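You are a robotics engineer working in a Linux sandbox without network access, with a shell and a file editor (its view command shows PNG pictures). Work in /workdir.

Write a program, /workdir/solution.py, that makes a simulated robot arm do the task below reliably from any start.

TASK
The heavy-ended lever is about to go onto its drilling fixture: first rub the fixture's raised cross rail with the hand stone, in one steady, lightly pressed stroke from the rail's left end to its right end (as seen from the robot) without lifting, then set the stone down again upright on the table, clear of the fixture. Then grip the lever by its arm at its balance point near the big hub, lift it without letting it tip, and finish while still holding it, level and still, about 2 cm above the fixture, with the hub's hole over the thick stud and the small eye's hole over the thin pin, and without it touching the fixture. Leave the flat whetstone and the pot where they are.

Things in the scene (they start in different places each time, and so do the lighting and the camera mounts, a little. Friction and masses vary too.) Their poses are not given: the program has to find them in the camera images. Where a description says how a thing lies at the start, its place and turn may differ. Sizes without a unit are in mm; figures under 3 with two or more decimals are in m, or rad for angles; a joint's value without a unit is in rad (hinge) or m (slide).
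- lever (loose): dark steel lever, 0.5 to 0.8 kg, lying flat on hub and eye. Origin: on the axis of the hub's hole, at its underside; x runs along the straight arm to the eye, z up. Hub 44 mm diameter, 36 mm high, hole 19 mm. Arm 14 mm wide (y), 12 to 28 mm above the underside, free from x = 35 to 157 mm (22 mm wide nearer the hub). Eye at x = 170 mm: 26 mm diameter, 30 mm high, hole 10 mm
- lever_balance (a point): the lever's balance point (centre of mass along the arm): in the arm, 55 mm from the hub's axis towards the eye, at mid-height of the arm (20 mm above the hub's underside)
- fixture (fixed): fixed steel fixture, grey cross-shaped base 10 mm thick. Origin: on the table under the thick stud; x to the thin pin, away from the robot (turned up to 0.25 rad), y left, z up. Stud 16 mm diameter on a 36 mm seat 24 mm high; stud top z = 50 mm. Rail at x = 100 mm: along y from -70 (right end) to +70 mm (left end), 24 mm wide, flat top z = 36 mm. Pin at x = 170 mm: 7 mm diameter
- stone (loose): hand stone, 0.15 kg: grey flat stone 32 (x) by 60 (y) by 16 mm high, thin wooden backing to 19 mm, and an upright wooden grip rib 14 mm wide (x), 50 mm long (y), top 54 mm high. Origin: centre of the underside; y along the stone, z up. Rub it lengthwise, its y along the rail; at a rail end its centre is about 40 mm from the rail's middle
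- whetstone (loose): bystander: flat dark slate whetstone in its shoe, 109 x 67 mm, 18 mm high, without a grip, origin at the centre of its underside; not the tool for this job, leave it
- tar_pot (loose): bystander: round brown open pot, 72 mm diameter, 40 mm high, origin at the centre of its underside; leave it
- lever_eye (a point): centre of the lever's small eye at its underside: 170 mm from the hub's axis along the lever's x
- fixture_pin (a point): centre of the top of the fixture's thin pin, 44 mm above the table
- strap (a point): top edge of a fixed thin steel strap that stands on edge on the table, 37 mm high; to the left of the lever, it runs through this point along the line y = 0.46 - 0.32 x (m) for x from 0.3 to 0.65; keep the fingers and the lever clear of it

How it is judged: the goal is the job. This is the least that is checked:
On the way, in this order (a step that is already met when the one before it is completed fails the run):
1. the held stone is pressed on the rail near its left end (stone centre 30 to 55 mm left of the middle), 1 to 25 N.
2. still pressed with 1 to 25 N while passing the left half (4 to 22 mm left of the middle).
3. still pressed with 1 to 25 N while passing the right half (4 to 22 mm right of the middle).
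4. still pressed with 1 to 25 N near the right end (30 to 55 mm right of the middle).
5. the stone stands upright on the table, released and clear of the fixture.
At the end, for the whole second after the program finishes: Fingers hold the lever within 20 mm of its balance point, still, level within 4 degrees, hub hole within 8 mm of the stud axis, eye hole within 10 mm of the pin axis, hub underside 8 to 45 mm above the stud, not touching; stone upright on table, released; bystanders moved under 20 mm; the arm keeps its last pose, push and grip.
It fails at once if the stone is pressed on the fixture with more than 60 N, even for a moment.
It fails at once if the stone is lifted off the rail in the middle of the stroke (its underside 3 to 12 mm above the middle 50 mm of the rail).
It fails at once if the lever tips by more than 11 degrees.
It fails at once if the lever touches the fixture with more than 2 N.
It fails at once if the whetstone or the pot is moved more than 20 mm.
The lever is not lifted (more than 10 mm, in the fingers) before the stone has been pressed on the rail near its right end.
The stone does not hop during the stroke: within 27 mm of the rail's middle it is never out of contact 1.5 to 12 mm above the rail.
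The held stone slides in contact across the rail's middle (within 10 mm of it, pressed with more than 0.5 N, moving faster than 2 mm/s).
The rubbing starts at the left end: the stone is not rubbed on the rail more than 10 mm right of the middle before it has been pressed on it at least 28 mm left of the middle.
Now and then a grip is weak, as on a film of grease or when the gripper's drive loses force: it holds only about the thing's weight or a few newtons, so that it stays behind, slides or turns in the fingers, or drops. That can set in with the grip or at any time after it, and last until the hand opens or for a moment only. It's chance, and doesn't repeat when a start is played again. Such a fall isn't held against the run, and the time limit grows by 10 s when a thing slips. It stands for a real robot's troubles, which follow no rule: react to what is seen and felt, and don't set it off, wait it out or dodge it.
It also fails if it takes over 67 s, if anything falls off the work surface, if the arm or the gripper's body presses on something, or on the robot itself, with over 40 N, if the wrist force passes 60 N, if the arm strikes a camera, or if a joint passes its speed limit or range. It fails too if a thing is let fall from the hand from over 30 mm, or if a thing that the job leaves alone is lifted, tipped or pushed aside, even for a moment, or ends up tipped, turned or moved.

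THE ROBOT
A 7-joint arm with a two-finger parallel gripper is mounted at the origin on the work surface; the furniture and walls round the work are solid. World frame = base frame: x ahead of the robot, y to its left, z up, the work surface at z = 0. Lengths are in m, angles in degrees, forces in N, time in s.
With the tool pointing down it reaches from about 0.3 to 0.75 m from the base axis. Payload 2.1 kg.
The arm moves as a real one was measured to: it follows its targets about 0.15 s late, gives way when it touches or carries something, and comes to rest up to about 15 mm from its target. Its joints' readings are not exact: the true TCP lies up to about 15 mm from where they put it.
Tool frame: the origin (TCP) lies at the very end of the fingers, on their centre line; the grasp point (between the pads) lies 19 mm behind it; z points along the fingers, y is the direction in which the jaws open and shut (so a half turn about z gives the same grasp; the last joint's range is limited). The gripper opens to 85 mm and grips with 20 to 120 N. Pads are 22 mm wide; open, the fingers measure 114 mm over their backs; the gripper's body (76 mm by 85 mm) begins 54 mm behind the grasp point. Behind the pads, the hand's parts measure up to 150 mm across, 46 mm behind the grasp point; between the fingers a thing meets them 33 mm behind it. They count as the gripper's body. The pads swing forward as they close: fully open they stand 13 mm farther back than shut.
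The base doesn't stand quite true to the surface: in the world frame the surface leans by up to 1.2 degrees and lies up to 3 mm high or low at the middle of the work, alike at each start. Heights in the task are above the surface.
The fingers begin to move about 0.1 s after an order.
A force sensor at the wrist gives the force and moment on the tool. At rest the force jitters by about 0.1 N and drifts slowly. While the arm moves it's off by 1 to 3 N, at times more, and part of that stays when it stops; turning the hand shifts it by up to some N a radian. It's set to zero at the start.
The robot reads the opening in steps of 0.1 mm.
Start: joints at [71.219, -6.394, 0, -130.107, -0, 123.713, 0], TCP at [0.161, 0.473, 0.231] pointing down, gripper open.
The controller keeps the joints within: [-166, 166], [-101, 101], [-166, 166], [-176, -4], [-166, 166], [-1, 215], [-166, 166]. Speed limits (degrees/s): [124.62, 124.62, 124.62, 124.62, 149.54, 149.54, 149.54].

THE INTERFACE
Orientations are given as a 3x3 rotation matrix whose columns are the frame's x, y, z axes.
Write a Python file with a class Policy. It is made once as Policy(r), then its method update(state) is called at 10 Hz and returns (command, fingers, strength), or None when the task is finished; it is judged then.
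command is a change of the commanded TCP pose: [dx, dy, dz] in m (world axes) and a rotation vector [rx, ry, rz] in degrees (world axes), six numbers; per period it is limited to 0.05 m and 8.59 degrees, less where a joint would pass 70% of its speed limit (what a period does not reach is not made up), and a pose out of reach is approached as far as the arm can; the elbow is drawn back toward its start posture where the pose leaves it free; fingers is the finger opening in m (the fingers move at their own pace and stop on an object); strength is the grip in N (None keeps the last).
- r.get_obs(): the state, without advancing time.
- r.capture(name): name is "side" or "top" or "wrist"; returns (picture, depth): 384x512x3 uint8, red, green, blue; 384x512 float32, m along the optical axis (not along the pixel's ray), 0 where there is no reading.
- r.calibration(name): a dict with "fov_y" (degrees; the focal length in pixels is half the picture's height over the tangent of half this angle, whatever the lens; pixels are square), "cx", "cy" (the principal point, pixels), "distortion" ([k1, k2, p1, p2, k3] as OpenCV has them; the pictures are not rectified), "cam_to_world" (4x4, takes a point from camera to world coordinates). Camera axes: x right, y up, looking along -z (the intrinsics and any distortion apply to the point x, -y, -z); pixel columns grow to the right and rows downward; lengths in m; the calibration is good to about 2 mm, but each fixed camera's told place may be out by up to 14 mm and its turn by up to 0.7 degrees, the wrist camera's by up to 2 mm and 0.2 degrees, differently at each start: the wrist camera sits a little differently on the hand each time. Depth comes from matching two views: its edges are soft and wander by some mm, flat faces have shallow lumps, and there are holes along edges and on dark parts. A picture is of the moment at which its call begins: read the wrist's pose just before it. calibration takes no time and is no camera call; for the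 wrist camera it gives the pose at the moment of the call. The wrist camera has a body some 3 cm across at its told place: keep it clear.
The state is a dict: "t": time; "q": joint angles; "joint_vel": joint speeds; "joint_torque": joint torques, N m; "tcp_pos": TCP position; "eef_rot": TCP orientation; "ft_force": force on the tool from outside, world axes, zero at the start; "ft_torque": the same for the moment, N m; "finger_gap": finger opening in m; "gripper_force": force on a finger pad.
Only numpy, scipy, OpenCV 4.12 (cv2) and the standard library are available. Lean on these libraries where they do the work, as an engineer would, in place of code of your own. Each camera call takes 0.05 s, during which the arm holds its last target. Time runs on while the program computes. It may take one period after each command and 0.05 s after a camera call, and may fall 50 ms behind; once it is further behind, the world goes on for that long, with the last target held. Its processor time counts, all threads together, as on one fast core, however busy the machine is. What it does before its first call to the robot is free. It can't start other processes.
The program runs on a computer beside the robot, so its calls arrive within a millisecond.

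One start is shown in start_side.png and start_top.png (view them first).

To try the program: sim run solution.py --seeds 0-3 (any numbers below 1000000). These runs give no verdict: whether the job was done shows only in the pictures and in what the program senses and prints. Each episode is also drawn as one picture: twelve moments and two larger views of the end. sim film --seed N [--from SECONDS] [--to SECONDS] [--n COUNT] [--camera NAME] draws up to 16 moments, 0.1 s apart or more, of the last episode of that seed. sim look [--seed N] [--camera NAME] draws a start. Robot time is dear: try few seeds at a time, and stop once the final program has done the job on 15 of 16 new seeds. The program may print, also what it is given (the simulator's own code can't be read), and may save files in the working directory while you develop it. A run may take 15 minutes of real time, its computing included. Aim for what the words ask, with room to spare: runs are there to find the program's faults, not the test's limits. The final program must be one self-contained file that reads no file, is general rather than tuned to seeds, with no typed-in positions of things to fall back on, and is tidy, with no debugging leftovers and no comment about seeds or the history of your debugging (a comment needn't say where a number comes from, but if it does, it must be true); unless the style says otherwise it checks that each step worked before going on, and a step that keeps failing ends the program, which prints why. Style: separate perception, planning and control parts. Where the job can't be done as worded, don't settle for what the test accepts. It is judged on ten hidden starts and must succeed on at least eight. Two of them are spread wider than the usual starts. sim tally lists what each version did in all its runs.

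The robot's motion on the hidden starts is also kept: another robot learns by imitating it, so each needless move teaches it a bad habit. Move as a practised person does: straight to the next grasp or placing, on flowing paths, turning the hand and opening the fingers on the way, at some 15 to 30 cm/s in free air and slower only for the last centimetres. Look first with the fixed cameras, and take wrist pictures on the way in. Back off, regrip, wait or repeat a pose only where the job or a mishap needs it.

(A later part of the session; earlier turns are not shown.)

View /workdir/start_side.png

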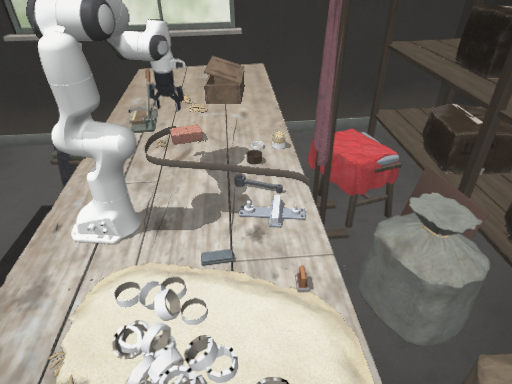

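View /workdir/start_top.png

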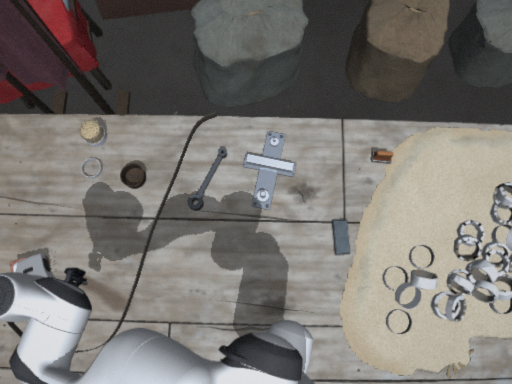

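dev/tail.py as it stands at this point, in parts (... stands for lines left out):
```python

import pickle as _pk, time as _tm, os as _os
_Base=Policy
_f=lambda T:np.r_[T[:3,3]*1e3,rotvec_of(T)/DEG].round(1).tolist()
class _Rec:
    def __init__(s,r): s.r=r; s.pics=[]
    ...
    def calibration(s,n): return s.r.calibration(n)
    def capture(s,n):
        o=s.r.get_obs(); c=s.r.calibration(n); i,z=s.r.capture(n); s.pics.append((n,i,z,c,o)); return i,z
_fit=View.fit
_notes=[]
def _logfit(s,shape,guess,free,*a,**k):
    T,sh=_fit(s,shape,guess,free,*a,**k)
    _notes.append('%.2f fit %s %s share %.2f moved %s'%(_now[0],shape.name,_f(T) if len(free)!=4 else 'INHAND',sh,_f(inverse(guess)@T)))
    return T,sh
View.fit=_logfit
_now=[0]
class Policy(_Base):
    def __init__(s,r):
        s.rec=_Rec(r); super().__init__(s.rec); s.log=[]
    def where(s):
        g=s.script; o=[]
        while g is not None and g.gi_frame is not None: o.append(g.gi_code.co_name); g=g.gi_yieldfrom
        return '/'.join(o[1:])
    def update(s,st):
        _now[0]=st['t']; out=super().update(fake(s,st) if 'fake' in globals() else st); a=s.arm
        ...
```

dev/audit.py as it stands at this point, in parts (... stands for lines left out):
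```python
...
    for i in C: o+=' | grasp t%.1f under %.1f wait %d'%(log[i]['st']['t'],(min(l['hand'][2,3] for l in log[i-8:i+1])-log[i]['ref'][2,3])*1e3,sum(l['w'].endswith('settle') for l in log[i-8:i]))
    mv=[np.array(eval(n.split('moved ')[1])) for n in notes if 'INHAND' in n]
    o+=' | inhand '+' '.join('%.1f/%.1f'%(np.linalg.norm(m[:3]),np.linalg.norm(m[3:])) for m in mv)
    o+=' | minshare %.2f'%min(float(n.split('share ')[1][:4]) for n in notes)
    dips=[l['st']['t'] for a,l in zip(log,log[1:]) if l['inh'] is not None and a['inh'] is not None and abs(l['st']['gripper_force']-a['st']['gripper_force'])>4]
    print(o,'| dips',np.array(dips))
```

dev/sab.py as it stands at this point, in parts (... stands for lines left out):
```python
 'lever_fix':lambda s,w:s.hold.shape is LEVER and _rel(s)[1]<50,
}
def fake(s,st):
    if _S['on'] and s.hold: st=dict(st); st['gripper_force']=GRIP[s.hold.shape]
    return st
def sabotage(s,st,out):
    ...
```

```bash
cd /workdir; cp solution.py dev/v3.py; cat > solution.py <<'E'
"""Rub the fixture's rail with the hand stone, put the stone down, then hold the lever over the fixture.

Perception fits the parts' known shapes to depth pictures, planning turns part poses into hand poses,
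control moves the arm along overlapping smooth moves, and the task part strings the steps together.
Lengths are in m, angles in rad and poses are 4x4 matrices, unless said otherwise.
"""
import copy
from contextlib import suppress
from dataclasses import dataclass

import cv2
import numpy as np
from scipy.optimize import least_squares
from scipy.spatial.transform import Rotation

cv2.setNumThreads(1)
MM = 1e-3
DEG = np.pi / 180


class Mishap(Exception):
    """A step did not work out."""


# ======================================================================================== geometry

def pose(xyz=(0, 0, 0), rotvec=(0, 0, 0)):
    matrix = np.eye(4)
    matrix[:3, :3] = Rotation.from_rotvec(rotvec).as_matrix()
    matrix[:3, 3] = xyz
    return matrix


def flat_pose(x, y, yaw=0.0):
    return pose((x, y, 0), (0, 0, yaw))


def raised(frame, height):
    return pose((0, 0, height)) @ frame


def at_height(frame, z):
    return raised(frame, z - frame[2, 3])


def turn_about(frame, rotvec):
    """The motion that turns about the frame's origin, in world axes."""
    return pose(frame[:3, 3], rotvec) @ pose(-frame[:3, 3])


def inverse(frame):
    return np.linalg.inv(frame)


def difference(to, start):
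    """Shift and turn, in world axes, that take one pose to another."""
    return np.r_[to[:3, 3] - start[:3, 3], Rotation.from_matrix(to[:3, :3] @ start[:3, :3].T).as_rotvec()]


def displaced(frame, change):
    return pose(change[:3]) @ turn_about(frame, change[3:]) @ frame


def to_local(frame, points):
    return (points - frame[:3, 3]) @ frame[:3, :3]


def yaw_of(frame):
    return np.arctan2(frame[1, 0], frame[0, 0])


def tilt_between(a, b):
    return np.arccos(np.clip(a[:3, 2] @ b[:3, 2], -1, 1))


def plan_gap(a, b):
    return np.linalg.norm(a[:2, 3] - b[:2, 3])


def hand_pose(state):
    frame = np.eye(4)
    frame[:3, :3], frame[:3, 3] = state["eef_rot"], state["tcp_pos"]
    return frame


def bearing_of(hand):
    return np.arctan2(hand[1, 3], hand[0, 3])


def to_coordinates(hand):
    """Position, lean from straight down (two angles) and yaw, which is kept within half a turn of the bearing."""
    lean = np.cross([0, 0, -1], hand[:3, 2]) / np.sinc(tilt_between(hand, DOWN) / np.pi)
    wrist = yaw_of(pose(rotvec=-lean) @ hand) - bearing_of(hand)
    return np.r_[hand[:3, 3], lean[:2], bearing_of(hand) + (wrist + np.pi) % (2 * np.pi) - np.pi]


def from_coordinates(values):
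    return pose(values[:3], (*values[3:5], 0)) @ flat_pose(0, 0, values[5]) @ DOWN


DOWN = pose(rotvec=(np.pi, 0, 0))
HALF_TURN = flat_pose(0, 0, np.pi)


class Shape:
    """Boxes (x0, x1, half width, z0, z1) and upright tubes (x, outer radius, inner radius, top), in mm."""

    def __init__(self, name, boxes, tubes=()):
        self.name = name
        self.boxes = np.reshape(boxes, (-1, 5)) * MM
        self.tubes = np.reshape(tubes, (-1, 4)) * MM
        centres, radii = self.tubes[:, :2].T
        ends = np.r_[self.boxes[:, :2].ravel(), centres - radii, centres + radii]
        self.middle = (ends.min() + ends.max()) / 2
        self.radius = np.hypot(np.ptp(ends) / 2, self.boxes[:, 2].max())

    @staticmethod
    def _corner(a, b):
        return np.hypot(np.maximum(a, 0), np.maximum(b, 0)) + np.minimum(np.maximum(a, b), 0)

    def _solids(self, x, y):
        """Each solid's signed distance in plan, with its bottom and top."""
        for x0, x1, half, z0, z1 in self.boxes:
            yield self._corner(np.maximum(x0 - x, x - x1), np.abs(y) - half), z0, z1
        for centre, outer, inner, top in self.tubes:
            radius = np.hypot(x - centre, y)
            yield (np.maximum(radius - outer, inner - radius) if inner else radius - outer), 0, top

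    def near(self, points):
        return np.linalg.norm(points - [self.middle, 0, 0.02], axis=1) < self.radius + 0.03

    def distance(self, points):
        x, y, z = np.moveaxis(points, -1, 0)
        return np.min([self._corner(plan, np.maximum(z0 - z, z - z1)) for plan, z0, z1 in self._solids(x, y)], 0)

    def plan_distance(self, x, y):
        return np.min([plan for plan, _, _ in self._solids(x, y)], 0)

    def height(self, x, y):
        return np.max([(plan < 0) * top for plan, _, top in self._solids(x, y)], 0)


STONE = Shape("stone", [(-16, 16, 30, 0, 16), (-14, 14, 28, 0, 19), (-7, 7, 25, 0, 54)])
LEVER = Shape("lever", [(15, 35, 11, 12, 28), (15, 160, 7, 12, 28)], [(0, 22, 9.5, 36), (170, 13, 5, 30)])
FIXTURE = Shape("fixture", [(-35, 205, 28, 0, 10), (78, 122, 76, 0, 10), (88, 112, 70, 0, 36)],
                [(0, 18, 0, 24), (0, 8, 0, 50), (170, 13, 0, 24), (170, 3.5, 0, 44)])
RAIL_TOP = pose((100 * MM, 0, 36 * MM))
STUD_TOP = 50 * MM
LEVER_BALANCE = 55 * MM
# The outline of the stone fallen on its side, and the stone's own pose within that outline.
TOPPLED_OUTLINE = Shape("stone", [(0, 20, 30, 0, 32), (20, 53, 25, 0, 18)])
TOPPLED_POSE = pose((0, 0, 18 * MM), (0, 100 * DEG, 0))


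# ====================================================================================== perception

WORK_AREA = np.array([[0.22, -0.50], [0.82, 0.45]])
CELL = 4 * MM
# Which of its x, y, z, roll, pitch and yaw a part is free to change.
ANY_WAY = [0, 1, 2, 3, 4, 5]
ON_TABLE = [0, 1, 5]
# Slides and turns that a part can make between the pads, in the hand's frame.
SLIPS = np.array([pose((x * MM, 0, (z - 15) * MM), (0, turn * DEG, 0)) @ pose((0, 0, 15 * MM))
                  for x in range(-30, 31, 6) for z in range(-6, 31, 6) for turn in range(-40, 41, 10)])


class HeightMap:
    """Heights above the table on a grid whose rows run along x and whose columns run along y."""

    def __init__(self, points, low, high):
        self.low = np.asarray(low)
        size = np.ceil((high - self.low) / CELL).astype(int)
        cells = np.round((points[:, :2] - self.low) / CELL).astype(int)
        inside = ((cells >= 0) & (cells < size)).all(1)
        index = np.ravel_multi_index(cells[inside].T, size)
        count = np.bincount(index, minlength=size.prod())
        total = np.bincount(index, points[inside, 2], size.prod())
        self.known = (count > 0).reshape(size)
        self.heights = (total / np.maximum(count, 1)).reshape(size)

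    @staticmethod
    def reach(shape):
        return int(shape.radius / CELL) + 4

    def coordinates(self):
        return self.low + CELL * np.moveaxis(np.indices(self.known.shape), 0, -1)

    def search(self, shape, yaws):
        """Template match; returns the best pose on the table and its misfit (0 perfect, 1 bare table)."""
        reach = self.reach(shape)
        u, v = (np.indices((2 * reach + 1,) * 2) - reach) * CELL
        heights = np.clip(self.heights, 0, 0.07)
        layers = cv2.merge([(self.known * heights ** k).astype(np.float32) for k in (2, 1, 0)])
        best = None, np.inf
        for yaw in yaws:
            x, y = np.cos(yaw) * u + np.sin(yaw) * v + shape.middle, np.cos(yaw) * v - np.sin(yaw) * u
            model = cv2.GaussianBlur(shape.height(x, y), (0, 0), 0.7)
            judged = shape.plan_distance(x, y) < 3 * CELL
            # Sum of squared differences, in which an unseen cell costs half as much as bare table.
            kernel = cv2.merge([k.astype(np.float32) for k in (judged, -2 * model, model ** 2 / 2)])
            misfit = cv2.matchTemplate(layers, kernel, cv2.TM_CCORR) / (model ** 2).sum() + 0.5
            least, _, (column, row), _ = cv2.minMaxLoc(misfit)
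            if least < best[1]:
                centre = self.low + CELL * (np.array([row, column]) + reach)
                best = flat_pose(*centre, yaw) @ flat_pose(-shape.middle, 0), least
        return best


class View:
    """One depth picture as world points, with the table's plane as this picture shows it."""

    def __init__(self, points, eye, noise, hand=None):
        self.points, self.eye, self.noise, self.hand = points, eye, noise, hand
        self.table = self._fit_table()
        self.on_table = to_local(self.table, points)

    def _fit_table(self):
        near = self.points[(np.abs(self.points[:, 2]) < 0.045) & (np.abs(self.points[:, 1]) < 0.5)]
        if len(near) < 300:
            raise Mishap("the table is not in view")
        near = near[::len(near) // 3000 + 1]
        rows = np.c_[near[:, :2], np.ones(len(near))]
        triples = np.random.default_rng(0).integers(len(near), size=(150, 3))
        planes = (np.linalg.pinv(rows[triples]) @ near[triples, 2:])[..., 0]
        support = (np.abs(planes @ rows.T - near[:, 2]) < 2 * self.noise).sum(1)
        plane = planes[np.argmax(support * (np.hypot(planes[:, 0], planes[:, 1]) < 0.09))]
        for _ in range(4):
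            inliers = np.abs(rows @ plane - near[:, 2]) < 2 * self.noise
            plane = np.linalg.lstsq(rows[inliers], near[inliers, 2], rcond=None)[0]
        return pose((0, 0, plane[2]), (np.arctan(plane[1]), -np.arctan(plane[0]), 0))

    def without(self, shape, frame):
        """This view less the points of a part already found."""
        local = to_local(frame, self.points)
        near = shape.near(local)
        keep = ~near
        keep[near] = shape.distance(local[near]) > 3 * self.noise + 2 * MM
        rest = copy.copy(self)
        rest.points, rest.on_table = self.points[keep], self.on_table[keep]
        return rest

    def around(self, shape, frame, count):
        """At most `count` of the points above the table that lie about a part."""
        points = self.points[self.on_table[:, 2] > 2 * self.noise + 3 * MM]
        points = points[shape.near(to_local(frame, points))]
        return points[::len(points) // count + 1]

    def laid_on_table(self, frame):
        local = inverse(self.table) @ frame
        return self.table @ flat_pose(local[0, 3], local[1, 3], yaw_of(local))

    def search(self, shape, yaws, near=None, radius=0.0, level=0.0):
        """Coarse pose of a part lying at a level above the table, in the work area or near a given pose."""
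        low, high = WORK_AREA
        if near is not None:
            centre = (inverse(self.table) @ near @ [shape.middle, 0, 0, 1])[:2]
            half = radius + (HeightMap.reach(shape) + 1) * CELL
            low, high = centre - half, centre + half
        found, misfit = HeightMap(self.on_table - [0, 0, level], low, high).search(shape, yaws)
        if misfit > 0.6:
            raise Mishap(f"the {shape.name} is not to be seen")
        return self.table @ raised(found, level)

    def refine(self, shape, guess, free, gate=10 * MM):
        """Fit the shape's surface to the points within the gate of the guess."""
        local = to_local(guess, self.around(shape, guess, 4000))
        local = local[shape.distance(local) < gate]
        if len(local) < 40:
            raise Mishap(f"the {shape.name} is not where it was expected")
        local = local[::len(local) // 900 + 1]
        units = np.repeat([MM, DEG], 3)

        def moved(values):
            change = np.zeros(6)
            change[free] = values * units[free]
            return pose(change[:3], change[3:])

        def residuals(values):
            return np.r_[shape.distance(to_local(moved(values), local)) / MM, 0.3 * values]

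        values = np.zeros(len(free))
        for scale in (gate / 3, max(self.noise, 0.8 * MM)):
            values = least_squares(residuals, values, loss="cauchy", f_scale=scale / MM,
                                   x_scale=5.0, ftol=2e-3, max_nfev=10).x
        return guess @ moved(values)

    def evidence(self, shape, frame):
        """How many points lie on the placed shape, and how many speak against it.

        A point seen through the shape speaks against it in full, one just beside it only a little.
        """
        tolerance = 2 * self.noise + MM
        local, eye = to_local(frame, self.points), to_local(frame, self.eye)
        distances = shape.distance(to_local(frame, self.around(shape, frame, len(local))))
        on, beside = np.sum(np.abs(distances) < tolerance), np.sum((distances > tolerance) & (distances < 10 * MM))
        rays = (local - eye) / np.linalg.norm(local - eye, axis=1, keepdims=True)
        depth = rays @ ([shape.middle, 0, 0.02] - eye)
        aimed = np.flatnonzero(shape.near(eye + rays * depth[:, None]))
        step = len(aimed) // 700 + 1
        samples = local[aimed[::step], None] - rays[aimed[::step], None] * np.arange(0, 0.12, 6 * MM)[:, None]
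        through = step * np.sum(shape.distance(samples).min(1) < -tolerance)
        return on, through + 0.25 * beside

    def fit(self, shape, guess, free=ANY_WAY):
        """A refined pose that the picture bears out."""
        found = self.refine(shape, guess, free)
        on, against = self.evidence(shape, found)
        if on < 40 or against > 0.2 * on:
            raise Mishap(f"the {shape.name} is not where it was expected")
        return found

    def fit_lying(self, shape, guess):
        return self.fit(shape, self.laid_on_table(guess), ON_TABLE)

    def locate(self, shape, known):
        """A part on the table within a few centimetres and degrees of a known pose."""
        return self.fit_lying(shape, self.search(shape, yaw_of(known) + np.arange(-8, 9, 4) * DEG, known, 40 * MM))

    def fit_held(self, shape, in_hand):
        """The pose in the hand of a held part, even if it has slipped far from its last one."""
        free = [0, 1, 2, 3 + np.argmax(np.abs(in_hand[1, :3]))]  # it can turn only about the jaws' axis
        with suppress(Mishap):
            return inverse(self.hand) @ self.fit(shape, self.hand @ in_hand, free)
        guesses, points = self.hand @ SLIPS @ in_hand, self.around(shape, self.hand @ in_hand, 200)
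        hits = np.abs(shape.distance((points - guesses[:, None, :3, 3]) @ guesses[:, :3, :3])) < 2.5 * MM
        return inverse(self.hand) @ self.fit(shape, guesses[np.argmax(hits.sum(1))], free)

    def find_fallen(self, shape, near):
        """A part that came down near a given pose: on the table or on the fixture, level, leaning or toppled."""
        ways = [(shape, np.eye(4), level * MM, 90) for level in (0, 12, 24, 36)]
        if shape is STONE:
            ways += [(TOPPLED_OUTLINE, TOPPLED_POSE, level * MM, 180) for level in (0, 10)]
        options = []
        for outline, within, level, turn in ways:
            with suppress(Mishap):
                guess = self.search(outline, yaw_of(near) + np.arange(-turn, turn, 10) * DEG, near, 0.13, level)
                options.append(self.fit(shape, self.refine(shape, guess @ within, ANY_WAY)))
        options = [option for option in options if (inverse(self.table) @ option)[2, 3] > -4 * MM]
        if not options:
            raise Mishap(f"the fallen {shape.name} is not to be seen")
        return max(options, key=lambda option: np.dot(self.evidence(shape, option), [1, -2]))


class Cameras:
    """Takes depth pictures and turns them into views."""

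    def __init__(self, robot):
        self.robot = robot
        self.rays = {}

    def _points(self, name, step, correction=np.eye(4)):
        calibration = self.robot.calibration(name)
        depth = self.robot.capture(name)[1]
        if name not in self.rays:
            focal = depth.shape[0] / 2 / np.tan(calibration["fov_y"] * DEG / 2)
            matrix = np.array([[focal, 0, calibration["cx"]], [0, focal, calibration["cy"]], [0, 0, 1]])
            rows, columns = np.indices(depth.shape, float)[:, ::step, ::step]
            pixels = np.stack([columns, rows], -1).reshape(-1, 1, 2)
            x, y = cv2.undistortPoints(pixels, matrix, np.array(calibration["distortion"]))[:, 0].T
            self.rays[name] = np.c_[x, -y, -np.ones_like(x)].reshape(*rows.shape, 3)
        depth = depth[::step, ::step]
        camera = correction @ calibration["cam_to_world"]
        return (self.rays[name] * depth[..., None]) @ camera[:3, :3].T + camera[:3, 3], depth > 0, camera[:3, 3]

    def top(self):
        points, valid, eye = self._points("top", 1)
        valid &= ((points[..., :2] > WORK_AREA[0]) & (points[..., :2] < WORK_AREA[1])).all(-1)
        return View(points[valid], eye, 3 * MM)

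    def wrist(self, skew):
        """A view less the gripper; `skew` is the turn by which the hand's orientation is misread."""
        state = self.robot.get_obs()
        correction = turn_about(hand_pose(state), -skew)
        hand = correction @ hand_pose(state)
        points, valid, eye = self._points("wrist", 2, correction)
        x, y, z = np.moveaxis(to_local(hand, points), -1, 0)
        pads = (np.abs(x) < 15 * MM) & (np.abs(y) > state["finger_gap"] / 2 - MM) & (z < 3 * MM)
        body = (np.abs(x) < 45 * MM) & (z < -37 * MM)
        gripper = cv2.dilate((valid & (pads | body)).astype(np.uint8), np.ones((3, 3)))
        return View(points[valid & (gripper == 0)], eye, 0.6 * MM, hand)


def survey(view):
    """Poses of the three parts in the top camera's view."""
    turns = {FIXTURE: np.arange(-35, 36, 5), LEVER: np.arange(-180, 180, 6), STONE: np.arange(0, 180, 15)}
    parts = {}
    for shape, yaws in turns.items():
        parts[shape] = view.fit_lying(shape, view.search(shape, yaws * DEG))
        view = view.without(shape, parts[shape])
    return parts


# ======================================================================================== planning

@dataclass
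class Grasp:
    shape: Shape
    hand: np.ndarray  # in the part's frame
    width: float
    force: float
    weight: float

    @property
    def opening(self):
        return self.width + 24 * MM


BY_RIB = Grasp(STONE, pose((0, 0, 25 * MM), (0, 0, np.pi / 2)) @ DOWN, 14 * MM, 80, 1.5)
BY_ARM = Grasp(LEVER, pose((LEVER_BALANCE, 0, 5 * MM)) @ DOWN, 14 * MM, 100, 6.4)
# A toppled stone is taken slantwise by its ends, rolled over and let go on its edge, to drop onto its face.
BY_ENDS = [Grasp(STONE, pose((6 * MM, 0, 8 * MM), (0, -62 * DEG, 0)) @ turn @ DOWN, 60 * MM, 80, 1.5)
           for turn in (np.eye(4), HALF_TURN)]
ON_EDGE = pose((16 * MM, 0, 0), (0, 20 * DEG, 0)) @ flat_pose(-16 * MM, 0)

HOVER = 95 * MM  # the fingertips above a part's underside, before the hand comes down on it
CARRY = 63 * MM  # the carried stone's underside above the table, clear of the whole fixture
RAIL_END = 41 * MM
PRESENTED = pose((0, 0, STUD_TOP + 21 * MM))  # the lever's last pose, in the fixture's frame
WRIST_RANGE = 150 * DEG


def turning_cost(hand, start):
    """How far the hand must turn from a start, with a penalty for nearing the last joint's limit."""
    yaw = to_coordinates(hand)[5]
    return abs(yaw - to_coordinates(start)[5]) + 10 * (abs(yaw - bearing_of(hand)) > WRIST_RANGE)


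def stone_on_rail(fixture, along, hand):
    """The stone lying lengthwise on the rail, `along` to the left of its middle, the way round nearer the hand."""
    stone = fixture @ RAIL_TOP @ flat_pose(0, along)
    return min(stone, stone @ HALF_TURN, key=lambda option: turning_cost(option @ BY_RIB.hand, hand))


def plan_stone_grasp(parts, hand):
    """The stone's pose or its half turn, whichever turns the hand least from here to the rail and the lever."""
    def cost(stone):
        taking = stone @ BY_RIB.hand
        rubbing = stone_on_rail(parts[FIXTURE], 0, taking) @ BY_RIB.hand
        return (turning_cost(taking, hand) + turning_cost(rubbing, taking)
                + 0.5 * turning_cost(parts[LEVER] @ BY_ARM.hand, rubbing))
    return min(parts[STONE], parts[STONE] @ HALF_TURN, key=cost)


def plan_righting(stone, place, hand):
    """The grasp for a toppled stone and its pose on letting go, with the hand then leaning sideways."""
    def cost(option):
        grasp, release = option
        taking, leaving = stone @ grasp.hand, release @ grasp.hand
        radial_lean = abs(leaving[:2, 2] @ leaving[:2, 3]) / np.linalg.norm(leaving[:2, 3])
        strain = sum(abs(to_coordinates(each)[5] - bearing_of(each)) for each in (taking, leaving))
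        return 0.3 * turning_cost(taking, hand) + turning_cost(leaving, taking) + 4 * radial_lean + 0.5 * strain
    releases = [place @ flat_pose(0, 0, yaw * DEG) @ ON_EDGE for yaw in range(0, 360, 15)]
    return min(((grasp, release) for grasp in BY_ENDS for release in releases), key=cost)


def plan_rest_place(view, parts):
    """A roomy bare spot for the stone near the rail's right end, in the fixture's frame."""
    area = HeightMap(view.without(STONE, parts[STONE]).on_table, *WORK_AREA)
    seen = cv2.GaussianBlur(area.known.astype(float), (0, 0), 1.5)
    heights = cv2.GaussianBlur(area.heights, (0, 0), 1.5) / np.maximum(seen, 1e-6)
    spots = np.c_[area.coordinates().reshape(-1, 2), np.zeros(seen.size)]

    def plan_of(shape):
        return to_local(inverse(view.table) @ parts[shape], spots)[:, :2].T

    vacated = (STONE.plan_distance(*plan_of(STONE)) < 25 * MM).reshape(seen.shape)
    bare = ((seen > 0.3) | vacated) & (heights < 5 * MM) & (heights > -12 * MM)
    room = cv2.distanceTransform(np.pad(bare, 1).astype(np.uint8), cv2.DIST_L2, 5)[1:-1, 1:-1].ravel() * CELL
    x, y = plan_of(FIXTURE)
    shortfall = (np.maximum(65 * MM - room, 0) + np.maximum(85 * MM - FIXTURE.plan_distance(x, y), 0)
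                 + np.maximum(120 * MM - LEVER.plan_distance(*plan_of(LEVER)), 0))
    best = np.argmin(np.hypot(x - RAIL_TOP[0, 3], y + RAIL_END) + 20 * shortfall)
    return flat_pose(x[best], y[best])


def plan_vantage(part, shape, hand):
    """A hand pose, pointing down, from which the wrist camera sees all round a part's last known place."""
    x, y = (part @ [shape.middle / 2, 0, 0, 1])[:2]
    return pose((x, y, 170 * MM), (0, 0, to_coordinates(hand)[5])) @ flat_pose(50 * MM, 0) @ DOWN


def place_on_rail(stone, fixture):
    """How far left of the rail's middle the stone lies, or None if it is not lengthwise on the rail."""
    local = inverse(fixture @ RAIL_TOP) @ stone
    x, y, z = local[:3, 3]
    lengthwise = abs(local[1, 1]) > np.cos(20 * DEG)
    return y if lengthwise and abs(x) < 12 * MM and abs(y) < 70 * MM and abs(z) < 6 * MM else None


def is_upright(part):
    return part[2, 2] > np.cos(40 * DEG)


def is_put_away(stone, fixture):
    x, y, z = (inverse(fixture) @ stone)[:3, 3]
    return tilt_between(stone, fixture) < 6 * DEG and abs(z) < 8 * MM and FIXTURE.plan_distance(x, y) > 65 * MM


def is_lined_up(lever, wanted):
    holes = np.array([[x, 0, 0, 1] for x in LEVER.tubes[:, 0]]).T
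    misses = np.linalg.norm((lever - wanted) @ holes, axis=0)
    return misses.max() < 4 * MM and tilt_between(lever, wanted) < 1.5 * DEG


# ========================================================================================= control

PERIOD = 0.1
LAG = 0.13
TURN_LEAD = 0.07  # the hand's turning lags this much more
INERTIA = 0.007  # the hand's overshoot per unit of deceleration, s^2
TURN_SPEED = 65 * DEG
# The links as modified Denavit-Hartenberg parameters: a, d, alpha in degrees.
LINKS = [(0, 0.333, 0), (0, 0, -90), (0, 0.316, 90), (0.0825, 0, 90), (-0.0825, 0.384, -90), (0, 0, 90),
         (0.088, 0, 90)]
FLANGE_TO_TCP = 0.173
# The arm's servo, modelled as springs with dry friction in the joints.
JOINT_STIFFNESS = np.diag([40, 30, 50, 25, 35, 25, 10.0])
FLANGE_STIFFNESS = np.diag([750, 750, 750, 15, 15, 15.0])
JOINT_FRICTION = np.array([0.45, 1.25, 0.4, 0.8, 0.65, 0.75, 0.45])
FRICTION_ONSET = np.array([0.2, 0.14, 0.2, 0.18, 0.5, 0.35, 0.35]) * DEG


def jacobians(joints, hand):
    """Jacobians of the TCP and of the flange."""
    frame, axes, origins = np.eye(4), [], []
    for (a, d, alpha), angle in zip(LINKS, joints):
        frame = frame @ pose((a, 0, 0), (alpha * DEG, 0, 0)) @ pose((0, 0, d), (0, 0, angle * DEG))
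        axes.append(frame[:3, 2])
        origins.append(frame[:3, 3])
    points = hand[:3, 3], hand[:3, 3] - FLANGE_TO_TCP * hand[:3, 2]
    return [np.c_[np.cross(axes, point - np.array(origins)), axes].T for point in points]


class Move:
    """A change of the hand's coordinates at steady speed, eased in and out."""

    def __init__(self, start, change, speed, ease):
        self.start, self.change, self.ease = start, change, ease
        turning = np.linalg.norm(change[3:] * [1.6, 1.6, 1])  # leaning takes more of the joints than yawing
        self.cruise = max(np.linalg.norm(change[:3]) / speed, turning / TURN_SPEED, ease)

    @property
    def end(self):
        return self.start + self.cruise + self.ease

    def progress(self, time):
        def ramp(t):
            u = min(max(t / self.ease, 0), 1)
            return self.ease * (u ** 3 - u ** 4 / 2) + max(t - self.ease, 0)
        elapsed = min(time, self.end) - self.start
        return (ramp(elapsed) - ramp(elapsed - self.cruise)) / self.cruise

    def cut_short(self, time):
        """Start easing out at the given time."""
        share = min((time - self.start) / self.cruise, 1)
        self.change, self.cruise = self.change * share, self.cruise * share


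class Arm:
    """Follows a sum of overlapping moves, making up for joint friction and for the load on the hand.

    The methods that take time are generators that yield once a period.
    """

    def __init__(self, state):
        self.state, self.time = state, 0.0
        self.sent = hand_pose(state)
        self.origin, self.moves = to_coordinates(self.sent), []
        self.skew = np.zeros(3)  # the turn by which the hand's orientation is misread
        self.trim = np.zeros(6)  # integral of the tracking error
        self.lift = 0.0  # the upward force that the hand is to exert
        self.wanted_force = None  # the wrist force to keep while pressing down
        self.opening, self.grip = state["finger_gap"], None

    @property
    def hand(self):
        reading = hand_pose(self.state)
        return turn_about(reading, -self.skew) @ reading

    @property
    def goal(self):
        return from_coordinates(self._coordinates(np.inf))

    @property
    def time_left(self):
        return max([move.end for move in self.moves], default=-np.inf) - self.time

    @property
    def force(self):
        return self.state["ft_force"][2]

    def _coordinates(self, time):
        return self.origin + sum(move.change * move.progress(time) for move in self.moves)

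    def reference(self, offset):
        return from_coordinates(self._coordinates(self.time + offset))

    def move(self, goal, speed=0.28, ease=0.45):
        """Head for a new goal; moves still under way run on and blend into this one."""
        self.moves.append(Move(self.time, to_coordinates(goal) - self._coordinates(np.inf), speed, ease))

    def halt(self, at):
        self.origin, self.moves = to_coordinates(at), []

    def stop(self):
        """Stop at once on the way down, and smoothly otherwise."""
        if self.goal[2, 3] < self.hand[2, 3] - 8 * MM:
            self.halt(self.hand)
        for move in self.moves:
            move.cut_short(self.time + PERIOD / 2)

    def add_skew(self, rotvec):
        self.skew += rotvec
        self.origin[3:] -= rotvec

    def sense(self, state):
        self.time += min(state["t"] - self.state["t"], 1.6 * PERIOD)
        self.state = state

    def command(self):
        hand, next_pose, due = self.hand, self.reference(PERIOD), self.reference(-LAG)
        ahead, behind, motion = difference(next_pose, hand), difference(due, hand), difference(next_pose, due)
        if self.wanted_force is not None:
            ahead[2] = behind[2] = 0
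            self.lift = np.clip(self.lift + 0.2 * np.clip(self.force - self.wanted_force, -6, 6), -16, 0)
        calm = np.exp(-np.linalg.norm(motion[:3]) / (15 * MM) - np.linalg.norm(motion[3:]) / (5 * DEG))
        limit = np.repeat([20 * MM, 10 * DEG], 3)
        self.trim = np.clip(self.trim + 0.16 * calm * behind, -limit, limit)

        tcp, flange = jacobians(self.state["q"], hand)
        friction = JOINT_FRICTION * np.clip(np.linalg.pinv(tcp) @ ahead / FRICTION_ONSET, -1, 1)
        stiffness = JOINT_STIFFNESS + flange.T @ FLANGE_STIFFNESS @ flange
        give = tcp @ np.linalg.solve(stiffness, friction + tcp[2] * self.lift)

        before, now, after, lead = (self._coordinates(self.time + t) for t in (-PERIOD, 0, PERIOD, PERIOD + TURN_LEAD))
        position = (after + INERTIA * (before - 2 * now + after) / PERIOD ** 2)[:3]
        target = displaced(from_coordinates(np.r_[position, lead[3:]]), self.trim + give)

        step = difference(turn_about(target, self.skew) @ target, self.sent)
        step /= max(1, np.linalg.norm(step[:3]) / 0.048, np.linalg.norm(step[3:]) / (8.2 * DEG))
        self.sent = displaced(self.sent, step)
        return np.r_[step[:3], step[3:] / DEG], self.opening, self.grip

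    def run_until(self, time_left):
        while self.time_left > time_left:
            yield

    def settle(self, distance, angle, patience, still=False):
        """Finish the moves and give the hand some time to arrive at the goal."""
        yield from self.run_until(0)
        end = self.time + patience
        while self.time < end:
            error = difference(self.goal, self.hand)
            arrived = np.linalg.norm(error[:3]) < distance and np.linalg.norm(error[3:]) < angle
            if arrived and not (still and np.abs(self.state["joint_vel"]).max() > 1.0):
                return
            yield

    def touch_down(self, contact):
        """Lower the hand to about the given pose until it feels support; returns the force without contact."""
        self.move(raised(contact, min(7 * MM, self.goal[2, 3] - contact[2, 3])), 0.12, 0.4)
        creeping, free = False, [self.force]
        while self.time_left > -0.3:
            if not creeping and self.time_left < 0.25:
                self.move(raised(contact, -14 * MM), 0.016, 0.2)
                creeping = True
            yield
            close = self.hand[2, 3] < contact[2, 3] + 6 * MM
            if self.force - np.median(free[-5:]) > (3 if close else 7):
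                self.halt(at_height(self.goal, self.hand[2, 3]))
                return np.median(free[-5:])
            free.append(self.force)
        raise Mishap("nothing was felt under the held part")

    def press(self, free_force, force, weight):
        """Start pressing a held part of the given weight on its support."""
        self.wanted_force, self.lift = free_force + force, weight - force
        for _ in range(15):
            yield
            if self.force - free_force > force / 2:
                return
        raise Mishap("the pressing force does not build up")

    def carry(self, weight):
        self.wanted_force, self.lift = None, weight

    def close_fingers(self, grip):
        start, self.opening, self.grip = self.opening, 0.0, grip
        for _ in range(10):
            gap = self.state["finger_gap"]
            yield
            stopped = gap < start - 5 * MM and gap - self.state["finger_gap"] < 0.5 * MM
            if stopped or self.state["gripper_force"] > 0.9 * grip:
                return

    def open_fingers(self, opening):
        self.opening = opening
        self.carry(0.0)
        for _ in range(12):
            if self.state["finger_gap"] > opening - 15 * MM:
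                return
            yield
        raise Mishap("the fingers do not open")


# ============================================================================================ task

RUB_FORCE = 8.0
RUB_SPEED = 0.045
BUMP_FORCE = 22.0
ATTEMPTS = 6


class Hold:
    """What is known about the part in the fingers."""

    def __init__(self, grasp, origin):
        self.grasp, self.shape, self.in_hand = grasp, grasp.shape, inverse(grasp.hand)
        self.refuges = [origin]  # where the part can be put down if it slips
        self.airborne = False
        self.trusted = True  # no slip has been acted on yet
        self.weak_periods = 0

    def feel(self, state):
        """The mishap that the fingers report, if any."""
        if state["finger_gap"] < self.grasp.width - 6 * MM:
            self.airborne = False
            return Mishap(f"the {self.shape.name} has left the fingers")
        self.weak_periods = self.weak_periods + 1 if state["gripper_force"] < 0.4 * self.grasp.force else 0
        if self.trusted and self.weak_periods >= 2:
            return Mishap(f"the grip on the {self.shape.name} has lost its force")
        return None

    def see(self, view):
        """Measure the part's pose in the hand; returns how far it has shifted and turned there."""
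        previous, self.in_hand = self.in_hand, view.fit_held(self.shape, self.in_hand)
        return self.slip_from(previous)

    def slip_from(self, in_hand):
        return np.linalg.norm((self.in_hand - in_hand) @ self.grasp.hand[:, 3]), tilt_between(self.in_hand, in_hand)

    def require_seated(self):
        shift, turn = self.slip_from(inverse(self.grasp.hand))
        if shift > 10 * MM or turn > 6 * DEG:
            raise Mishap(f"the {self.shape.name} has slid in the fingers")

    def hand_for(self, frame):
        return frame @ inverse(self.in_hand)


class Policy:
    def __init__(self, robot):
        self.robot = robot
        self.cameras = Cameras(robot)
        self.arm = Arm(robot.get_obs())
        self.parts = {}  # where each part was last seen
        self.fallen = set()  # parts that may no longer lie flat on the table
        self.rest_place = None
        self.grasp = BY_RIB  # the one last tried
        self.hold = None
        self.empty_force = 0.0  # the wrist force just before the fingers closed
        self.skew_known = self.stroke_begun = False
        self.script = self.job()

    def update(self, state):
        arm = self.arm
        last_force = arm.force
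        arm.sense(state)
        felt = self.hold and self.hold.feel(state)
        if arm.force > BUMP_FORCE > last_force:
            arm.halt(raised(arm.hand, 5 * MM))
            felt = felt or Mishap("the hand has run into something")
        try:
            if felt:
                self.script.throw(felt)
            else:
                next(self.script)
        except StopIteration:
            return None
        except Mishap as mishap:
            print(f"Giving up: {mishap}.")
            return None
        arm.sense(self.robot.get_obs())
        return arm.command()

    def job(self):
        yield from self.attempt(self.look_over_table)
        yield from self.attempt(self.rub_rail, STONE)
        yield from self.attempt(self.put_stone_away, STONE)
        yield from self.attempt(self.present_lever, LEVER)
        print("Done: the rail is rubbed and the lever is held over the fixture.")

    def attempt(self, step, shape=None):
        name = step.__name__.replace("_", " ")
        for count in range(ATTEMPTS):
            try:
                if count and shape:
                    yield from self.recover(shape)
                yield from step()
                return
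            except Mishap as mishap:
                reason = str(mishap)
                print(f"{self.arm.state['t']:.1f} s, {name}: {reason}.")
        raise Mishap(f"'{name}' failed {ATTEMPTS} times, at last because {reason}")

    # --------------------------------------------------------------------------------------- steps

    def look_over_table(self):
        view = self.cameras.top()
        self.parts = survey(view)
        self.rest_place = plan_rest_place(view, self.parts)
        yield

    def rub_rail(self):
        yield from self.pick_stone()
        along = place_on_rail(self.parts[STONE], self.parts[FIXTURE]) if self.skew_known else None
        if along is not None and (self.stroke_begun or along > -8 * MM):
            # Gripped anew on the rail, it stays there: it must not be lifted off the rail's middle.
            free_force = self.empty_force - BY_RIB.weight
        else:
            self.stroke_begun = False
            yield from self.lift(CARRY)
            yield from self.bring_to_rail()
            free_force = yield from self.lower_onto(stone_on_rail(self.parts[FIXTURE], RAIL_END, self.arm.goal))
        yield from self.arm.press(free_force, RUB_FORCE, BY_RIB.weight)
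        if not self.stroke_begun and abs(self.stone_along_rail() - RAIL_END) > 6 * MM:
            yield from self.slide_to(RAIL_END)
        self.stroke_begun = True
        yield from self.slide_to(-RAIL_END)

    def put_stone_away(self):
        arm, parts = self.arm, self.parts
        if not self.hold and not is_put_away(parts[STONE], parts[FIXTURE]):
            yield from self.pick_stone()
        if self.hold:
            place = parts[FIXTURE] @ self.rest_place
            yield from self.lift(CARRY)
            yield from self.set_down(place @ flat_pose(0, 0, yaw_of(parts[STONE]) - yaw_of(place)))
        arm.move(at_height(arm.goal, parts[STONE][2, 3] + HOVER), 0.18, 0.4)
        yield from arm.run_until(0.45)
        parts[STONE] = self.look().fit(STONE, parts[STONE])
        if not is_put_away(parts[STONE], parts[FIXTURE]):
            raise Mishap("the stone does not stand clear on the table")
        yield

    def present_lever(self):
        arm, parts = self.arm, self.parts
        if not is_upright(parts[LEVER]):
            raise Mishap("the lever has rolled over")
        yield from self.pick(BY_ARM)
        yield from self.lift(PRESENTED[2, 3])
        hold = self.hold
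        arm.move(hold.hand_for(parts[FIXTURE] @ PRESENTED), 0.2, 0.55)
        yield from arm.run_until(0.55)
        for looks in range(8):
            view = self.look()
            shift, turn = hold.see(view)
            hold.require_seated()
            lever = view.hand @ hold.in_hand
            parts[FIXTURE] = view.without(LEVER, lever).fit_lying(FIXTURE, parts[FIXTURE])
            wanted = parts[FIXTURE] @ PRESENTED
            if looks and shift < MM and turn < 0.8 * DEG and is_lined_up(lever, wanted):
                return
            arm.move(hold.hand_for(wanted), ease=0.3)
            yield from arm.settle(2.2 * MM, 0.7 * DEG, 1.0, still=True)
        raise Mishap("the lever does not come to rest over the fixture")

    # ------------------------------------------------------------------------------------- looking

    def look(self):
        return self.cameras.wrist(self.arm.skew)

    def look_past_fixture(self, afresh=False):
        """A view less the fixture, which is found afresh if it was last sighted from elsewhere."""
        view, fixture = self.look(), self.parts[FIXTURE]
        if afresh:
            with suppress(Mishap):
                fixture = view.locate(FIXTURE, fixture)
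        return view.without(FIXTURE, fixture)

    def sight(self, shape):
        """Renew the pose of a part at rest."""
        if shape in self.fallen:
            self.parts[shape] = self.look_past_fixture(afresh=True).fit(shape, self.parts[shape])
        else:
            self.parts[shape] = self.look().locate(shape, self.parts[shape])

    def stone_along_rail(self):
        """See that the held stone sits well in the fingers and on the rail; returns its place along the rail."""
        view = self.look_past_fixture()
        self.hold.see(view)
        self.hold.require_seated()
        self.parts[STONE] = view.hand @ self.hold.in_hand
        along = place_on_rail(self.parts[STONE], self.parts[FIXTURE])
        if along is None:
            raise Mishap("the stone is not on the rail")
        return along

    # ------------------------------------------------------------------------------------ handling

    def pick(self, grasp):
        arm, parts, shape = self.arm, self.parts, grasp.shape
        self.grasp, arm.opening = grasp, grasp.opening

        def hover():
            return at_height(parts[shape] @ grasp.hand, parts[shape][2, 3] + HOVER)

        offset = difference(parts[shape] @ grasp.hand, arm.goal)
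        if np.linalg.norm(offset[:2]) > 12 * MM or np.linalg.norm(offset[3:]) > 12 * DEG:
            arm.move(hover())
            yield from arm.run_until(0.2)
            self.sight(shape)
            arm.move(hover(), ease=0.3)
        arm.move(parts[shape] @ grasp.hand, 0.14, 0.5)
        force, corrected = arm.force, False
        while arm.time_left > 0:
            if not corrected and arm.time_left < 0.6:
                self.sight(shape)
                arm.move(parts[shape] @ grasp.hand, ease=0.2)
                corrected = True
            if arm.force - force > 12:
                raise Mishap(f"the fingers met something on the way to the {shape.name}")
            yield
        yield from arm.settle(3 * MM, 1.5 * DEG, 0.8)
        self.empty_force = arm.force
        yield from arm.close_fingers(grasp.force)
        if abs(arm.state["finger_gap"] - grasp.width) > 5 * MM:
            raise Mishap(f"the fingers did not close on the {shape.name}")
        self.hold = Hold(grasp, parts[shape])
        self.hold.see(self.look_past_fixture())
        self.hold.require_seated()

    def pick_stone(self):
        if not is_upright(self.parts[STONE]):
            yield from self.right_stone()
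        self.parts[STONE] = plan_stone_grasp(self.parts, self.arm.goal)
        yield from self.pick(BY_RIB)

    def lift(self, height):
        """Raise the held part to a height above the table, and see that it comes along."""
        arm, hold = self.arm, self.hold
        rise = max(height - (inverse(self.parts[FIXTURE]) @ arm.goal @ hold.in_hand)[2, 3], 15 * MM)
        hold.airborne = True
        arm.carry(hold.grasp.weight)
        arm.move(raised(arm.goal, rise), 0.14, 0.4)
        yield from arm.run_until(0.4)
        if rise > 40 * MM:
            shift, turn = hold.see(self.look_past_fixture())
            if shift > 5 * MM or turn > 4 * DEG:
                raise Mishap(f"the {hold.shape.name} slips as it is lifted")

    def bring_to_rail(self):
        arm, hold, parts = self.arm, self.hold, self.parts

        def above_left_end():
            start = stone_on_rail(parts[FIXTURE], RAIL_END, arm.goal)
            return hold.hand_for(start @ pose((0, 0, CARRY - RAIL_TOP[2, 3])))

        arm.move(above_left_end(), 0.24, 0.5)
        yield from arm.run_until(0.5)
        view = self.look()
        hold.see(view)
        fixture = view.without(STONE, view.hand @ hold.in_hand).locate(FIXTURE, parts[FIXTURE])
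        if not self.skew_known:
            # The top camera knows the fixture's orientation better than the joint readings know the hand's.
            skew = difference(fixture, parts[FIXTURE])[3:]
            fixture = turn_about(view.hand, -skew) @ fixture
            arm.add_skew(skew)
            self.skew_known = True
        parts[FIXTURE] = fixture
        hold.refuges.append(stone_on_rail(fixture, RAIL_END, arm.goal))
        arm.move(above_left_end(), ease=0.3)
        yield from arm.run_until(0.35)

    def slide_to(self, along):
        """Draw the pressed stone along the rail."""
        arm, hold, fixture = self.arm, self.hold, self.parts[FIXTURE]
        height_error = (inverse(fixture @ RAIL_TOP) @ arm.goal @ hold.in_hand)[2, 3]
        arm.move(raised(hold.hand_for(stone_on_rail(fixture, along, arm.goal)), height_error), RUB_SPEED, 0.35)
        height, in_hand = arm.hand[2, 3], hold.in_hand
        while arm.time_left > -0.15:
            yield
            height += 0.15 * (arm.hand[2, 3] - height)
            if height - arm.hand[2, 3] > 2.5 * MM:
                raise Mishap("the fingers slide down the stone's rib")
        if abs(self.stone_along_rail() - along) > 7 * MM or hold.slip_from(in_hand)[0] > 3 * MM:
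            raise Mishap("the stone has not kept up with the hand")

    def lower_onto(self, place):
        self.hold.refuges = [place]
        free_force = yield from self.arm.touch_down(self.hold.hand_for(place))
        self.hold.airborne = False
        return free_force

    def set_down(self, place, stance=np.eye(4)):
        """Carry the lifted part to a place on the table, lower it there in the given stance and let go."""
        arm, hold = self.arm, self.hold
        hold.refuges = [place @ stance]
        arm.move(hold.hand_for(place @ raised(stance, CARRY)), 0.22)
        yield from arm.run_until(0.4)
        view = self.look()
        hold.see(view)
        yield from self.lower_onto(view.laid_on_table(place) @ stance)
        yield from self.let_go()

    def let_go(self):
        if self.hold:
            self.parts[self.hold.shape] = self.arm.hand @ self.hold.in_hand
        self.hold = None
        yield from self.arm.open_fingers(self.grasp.opening)

    # ------------------------------------------------------------------------------------ recovery

    def recover(self, shape):
        """Put down a slipping part, open the hand and find the part again."""
        self.arm.stop()
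        if self.hold and self.hold.airborne:
            yield from self.put_back()
        yield from self.let_go()
        yield from self.arm.run_until(0)
        yield from self.find_again(shape)

    def put_back(self):
        """Lower the held part onto the nearest safe place."""
        arm, hold = self.arm, self.hold
        hold.trusted = False
        yield from arm.run_until(0.1)
        hold.see(self.look_past_fixture())
        part = arm.goal @ hold.in_hand
        place = min(hold.refuges, key=lambda refuge: plan_gap(refuge, part))
        if plan_gap(place, part) > 12 * MM:
            arm.move(hold.hand_for(at_height(place, max(part[2, 3], self.parts[FIXTURE][2, 3] + CARRY))), 0.2, 0.5)
            yield from arm.run_until(0.3)
            hold.see(self.look_past_fixture())
        elif part[2, 3] - place[2, 3] < 4 * MM:
            return
        yield from self.lower_onto(place)

    def find_again(self, shape):
        """Look for a part that is out of the hand, first from here and then from higher up."""
        arm, parts = self.arm, self.parts
        self.fallen.add(shape)
        view = self.look_past_fixture(afresh=True)
        for guess in (parts[shape], view.laid_on_table(parts[shape])):
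            with suppress(Mishap):
                found = view.fit(shape, view.refine(shape, guess, ANY_WAY))
                if is_upright(found) and tilt_between(arm.goal, DOWN) < 15 * DEG:
                    parts[shape] = found
                    return
        vantage = plan_vantage(parts[shape], shape, arm.goal)
        arm.move(at_height(arm.goal, vantage[2, 3]), 0.2)
        yield from arm.run_until(0.5)
        arm.move(vantage, 0.2)
        yield from arm.run_until(0.1)
        parts[shape] = self.look_past_fixture(afresh=True).find_fallen(shape, parts[shape])

    def right_stone(self):
        """Stand a stone that has fallen on its side upright at its rest place."""
        parts = self.parts
        if abs(parts[STONE][2, 0]) < np.cos(40 * DEG):
            raise Mishap("the stone lies in a way that it cannot be righted from")
        if parts[STONE][2, 0] > 0:
            parts[STONE] = parts[STONE] @ HALF_TURN
        grasp, release = plan_righting(parts[STONE], parts[FIXTURE] @ self.rest_place, self.arm.goal)
        yield from self.pick(grasp)
        yield from self.lift(CARRY + 20 * MM)
        yield from self.set_down(release @ inverse(ON_EDGE), ON_EDGE)
        yield from self.find_again(STONE)
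        if not is_upright(parts[STONE]):
            raise Mishap("the stone did not drop onto its face")
E
python3 - <<'E'
t=open('/workdir/dev/tail.py').read()
i=t.index('_fit=View.fit'); j=t.index('_now=[0]')
t=t[:i]+'''_notes=[]
_fit=View.fit
_ev=View.evidence
_last=[None]
def _logev(s,shape,T):
    e=_ev(s,shape,T); _last[0]=(T,e); return e
View.evidence=_logev
def _logfit(s,shape,guess,free=ANY_WAY):
    _last[0]=None
    try: return _fit(s,shape,guess,free)
    finally:
        if _last[0]:
            T,e=_last[0]; _notes.append('%.2f fit %s %s on %d share %.2f moved %s'%(_now[0],shape.name,_f(T) if len(free)!=4 else 'INHAND',e[0],e[1]/max(e[0],1),_f(inverse(guess)@T)))
View.fit=_logfit
'''+t[j:]
t=t.replace("rotvec_of(T)","Rotation.from_matrix(T[:3,:3]).as_rotvec()")
open('/workdir/dev/tail.py','w').write(t)
t=open('/workdir/dev/audit.py').read().replace("minshare %.2f'%min","worst %.2f'%max"); open('/workdir/dev/audit.py','w').write(t)
t=open('/workdir/dev/sab.py').read().replace("GRIP[s.hold.shape]","s.hold.grasp.force"); open('/workdir/dev/sab.py','w').write(t)
E
cat > dev/t2.py <<'E'
import time,pickle,sys,glob
exec(open('/workdir/solution.py').read()); exec(open('/workdir/dev/tail.py').read())
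class Fake:
    def __init__(s,p): s.p=p
    def calibration(s,n): return s.p[3]
    def capture(s,n): return s.p[1:3]
    def get_obs(s): return s.p[4]
def run(tag,t,shape,near=None):
    log,pics,_=pickle.load(open(glob.glob('logs/%s*'%tag)[0],'rb')); parts=survey(Cameras(Fake(pics[0])).top())
    print(tag,t,[n.split(' on ')[1][:15] for n in _notes]); _notes.clear()
    p=min(pics,key=lambda p:abs(p[4]['t']-t)); v=Cameras(Fake(p)).wrist(np.zeros(3)); t0=time.process_time()
    with suppress(Mishap): v=v.without(FIXTURE,v.locate(FIXTURE,parts[FIXTURE]))
    near=v.hand@flat_pose(-.04,0); 
    try: print('  ->',_f(v.find_fallen(shape,near)),time.process_time()-t0)
    except Mishap as e: print('  ->',e)
    print('    '+'\n    '.join(_notes)); _notes.clear()
run('216019282',7.21,STONE); run('216019282',5.46,STONE); run('215661452',10.19,STONE); run('215661452',9.24,STONE); run('215705069',8.7,STONE); run('215705069',12.42,STONE); run('215775831',24.19,LEVER); run('215775831',10.97,STONE)
E
OMP_NUM_THREADS=1 python3 dev/t2.py
```

```text
216019282 7.21 ['1275 share 0.00', '554 share 0.00 ', '239 share 0.02 ']
  -> [513.8, -320.4, 11.2, -2.0, -1.6, 16.0] 0.655703564
    0.00 fit fixture [471.5, -130.9, 4.8, -1.6, -1.4, -8.1] on 1880 share 0.01 moved [-1.5, -1.2, 0.0, 0.0, -0.0, 2.2]
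    0.00 fit stone [513.8, -320.4, 11.2, -2.0, -1.6, 16.0] on 502 share 0.06 moved [-0.0, -0.1, 0.0, -0.0, -0.0, -0.2]
    0.00 fit stone [513.8, -320.4, 11.2, -2.0, -1.6, 16.0] on 502 share 0.06 moved [-0.0, -0.1, 0.0, -0.0, -0.0, -0.2]
    0.00 fit stone [513.2, -317.4, 29.2, -0.6, -5.8, 16.8] on 244 share 1.58 moved [0.1, -0.9, -0.4, 0.4, -2.0, 0.5]
    0.00 fit stone [394.5, -255.7, 6.9, -64.1, 50.3, 86.2] on 345 share 0.29 moved [10.7, -2.7, 3.5, -0.0, -19.0, 0.1]
    0.00 fit stone [526.1, -427.9, 26.9, -76.8, 61.8, 89.0] on 828 share 0.45 moved [1.1, -0.5, 2.1, -0.8, -1.2, -2.4]
216019282 5.46 ['1275 share 0.00', '554 share 0.00 ', '239 share 0.02 ']
  -> [511.7, -316.2, 10.7, -2.1, -1.0, 16.6] 0.4672734959999998
    0.00 fit fixture [468.5, -145.5, 5.3, -1.6, -1.2, -2.1] on 109 share 0.11 moved [8.6, 0.7, 0.0, 0.0, 0.0, 0.2]
    0.00 fit stone [511.7, -316.2, 10.7, -2.1, -1.0, 16.6] on 1509 share 0.05 moved [-0.1, 0.0, 0.0, -0.0, 0.1, 0.2]
    0.00 fit stone [511.7, -316.3, 10.7, -2.2, -1.1, 16.0] on 1508 share 0.05 moved [-0.2, -0.1, 0.0, -0.1, 0.1, -0.4]
    0.00 fit stone [512.8, -314.0, 28.9, -0.9, 1.2, 17.9] on 727 share 1.21 moved [-0.6, 0.1, -0.5, 0.7, 1.6, 0.2]
    0.00 fit stone [363.3, -336.0, 16.0, -35.7, 86.4, 13.6] on 900 share 0.20 moved [0.1, -1.1, 0.5, 0.8, -0.1, 0.8]
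    0.00 fit stone [452.7, -406.9, 23.1, -83.6, 41.8, 106.0] on 2480 share 0.29 moved [-1.3, -2.1, -5.6, 0.8, 0.4, 0.4]
215661452 10.19 ['1420 share 0.00', '534 share 0.00 ', '246 share 0.00 ']
  -> [500.2, -242.7, 29.1, 31.7, 97.6, -27.0] 0.3774236860000002
    0.00 fit stone [512.6, -252.4, 12.7, -0.6, -8.8, -37.0] on 451 share 0.70 moved [0.1, -0.0, -0.1, 0.3, -0.4, -0.3]
    0.00 fit stone [512.5, -251.8, 12.9, 1.2, -6.4, -36.7] on 450 share 0.71 moved [0.5, 0.6, -0.7, 2.5, -2.5, 0.1]
    0.00 fit stone [500.2, -242.7, 29.1, 31.7, 97.6, -27.0] on 995 share 0.00 moved [-0.0, -0.0, 0.0, 0.0, 0.0, 0.0]
    0.00 fit stone [502.5, -244.1, 42.1, 31.6, 96.6, -27.1] on 624 share 1.25 moved [0.6, -0.2, -0.1, -0.0, -1.0, 0.1]
215661452 9.24 ['1420 share 0.00', '534 share 0.00 ', '246 share 0.00 ']
  -> [500.6, -240.8, 29.2, 31.6, 97.9, -26.7] 0.39010412700000074
    0.00 fit stone [512.4, -254.8, 11.8, -9.3, -11.1, -40.1] on 613 share 0.80 moved [0.5, -0.5, -0.7, 0.3, -1.7, -0.3]
    0.00 fit stone [512.8, -248.8, 19.9, 2.0, -11.7, -33.0] on 595 share 1.03 moved [0.3, -0.1, -1.9, 3.7, -3.7, -2.7]
    0.00 fit stone [500.6, -240.8, 29.2, 31.6, 97.9, -26.7] on 1385 share 0.00 moved [-0.0, -0.0, -0.0, 0.0, 0.0, 0.0]
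    0.00 fit stone [503.3, -242.4, 42.7, 32.7, 97.4, -27.1] on 863 share 1.28 moved [0.1, 0.0, -0.0, 0.0, -0.1, -0.5]
215705069 8.7 ['1291 share 0.00', '496 share 0.00 ', '235 share 0.00 ']
  -> the fallen stone is not to be seen
    0.00 fit fixture [459.8, -138.8, 9.5, -1.8, -1.7, -1.6] on 4290 share 0.01 moved [-1.5, -1.7, 0.0, 0.0, -0.0, 1.0]
    0.00 fit stone [681.5, 34.3, 21.1, 16.0, 13.1, -130.2] on 375 share 0.94 moved [0.4, -0.1, -0.0, 0.4, -1.2, 1.5]
    0.00 fit stone [681.3, 35.2, 23.1, 94.8, 42.8, -91.8] on 434 share 1.66 moved [0.4, -1.7, 0.7, 0.3, -2.3, 0.5]
215705069 12.42 ['1291 share 0.00', '496 share 0.00 ', '235 share 0.00 ']
  -> the fallen stone is not to be seen
    0.00 fit fixture [457.6, -136.4, 9.8, -1.7, -1.3, -1.4] on 5777 share 0.01 moved [0.3, -3.2, 0.0, -0.0, -0.0, 1.1]
    0.00 fit stone [432.3, -236.4, 11.6, 0.3, -1.2, -80.3] on 507 share 0.86 moved [-0.1, -0.3, 0.0, -0.1, 0.1, 0.4]
    0.00 fit stone [428.9, -220.4, 23.3, 61.8, 72.9, -61.2] on 468 share 0.70 moved [-0.0, -0.8, -0.0, -0.2, 0.0, 0.0]
    0.00 fit stone [571.0, -287.4, 29.2, 18.5, 82.6, -1.4] on 280 share 0.39 moved [6.3, 5.9, -6.1, 26.5, -14.9, 10.0]
215775831 24.19 ['1430 share 0.00', '595 share 0.00 ', '190 share 0.00 ']
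  -> [467.3, 120.9, 7.5, -3.5, -10.1, -50.3] 0.5765928340000004
    0.00 fit fixture [478.2, 0.7, 8.5, -1.2, -2.1, -5.8] on 3576 share 0.01 moved [3.4, 3.2, 0.0, 0.0, -0.0, -2.6]
    0.00 fit lever [441.5, -106.9, -3.4, 14.8, -6.5, 8.0] on 741 share 0.86 moved [-0.1, -0.4, -0.1, -0.7, -0.0, -0.7]
    0.00 fit lever [467.3, 120.9, 7.5, -3.5, -10.1, -50.3] on 1513 share 0.07 moved [0.9, 0.3, -0.1, 0.3, -1.9, -1.4]
    0.00 fit lever [553.5, 19.9, 51.3, 12.3, 15.9, -57.3] on 242 share 1.20 moved [-6.3, -0.6, 6.4, 0.1, 13.2, 1.1]
    0.00 fit lever [553.3, 19.9, 51.2, 12.0, 16.1, -57.1] on 244 share 1.38 moved [-4.1, -0.5, 2.4, 0.6, 6.4, 1.4]
215775831 10.97 ['1430 share 0.00', '595 share 0.00 ', '190 share 0.00 ']
  -> [569.4, -62.0, 47.5, -1.3, -2.6, -4.1] 0.5958986699999986
    0.00 fit fixture [475.1, -1.9, 7.7, -1.3, -1.8, -5.8] on 2946 share 0.01 moved [-0.5, 2.5, 0.0, -0.0, 0.0, 1.4]
    0.00 fit stone [480.9, -120.0, 10.1, -2.3, -0.4, 87.1] on 611 share 0.55 moved [-0.5, 0.2, -0.0, 0.2, -0.6, 1.7]
    0.00 fit stone [569.4, -62.0, 47.5, -1.3, -2.6, -4.1] on 772 share 0.00 moved [0.1, -0.0, -0.1, -0.1, -0.2, 0.2]
    0.00 fit stone [569.4, -62.0, 47.5, -1.3, -2.6, -4.1] on 772 share 0.00 moved [0.0, -0.0, -0.0, 0.0, -0.0, 0.0]
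    0.00 fit stone [451.7, -134.5, 10.4, -56.2, 53.8, 74.4] on 705 share 0.43 moved [0.0, -2.6, 0.0, 2.5, -0.1, -0.6]
```

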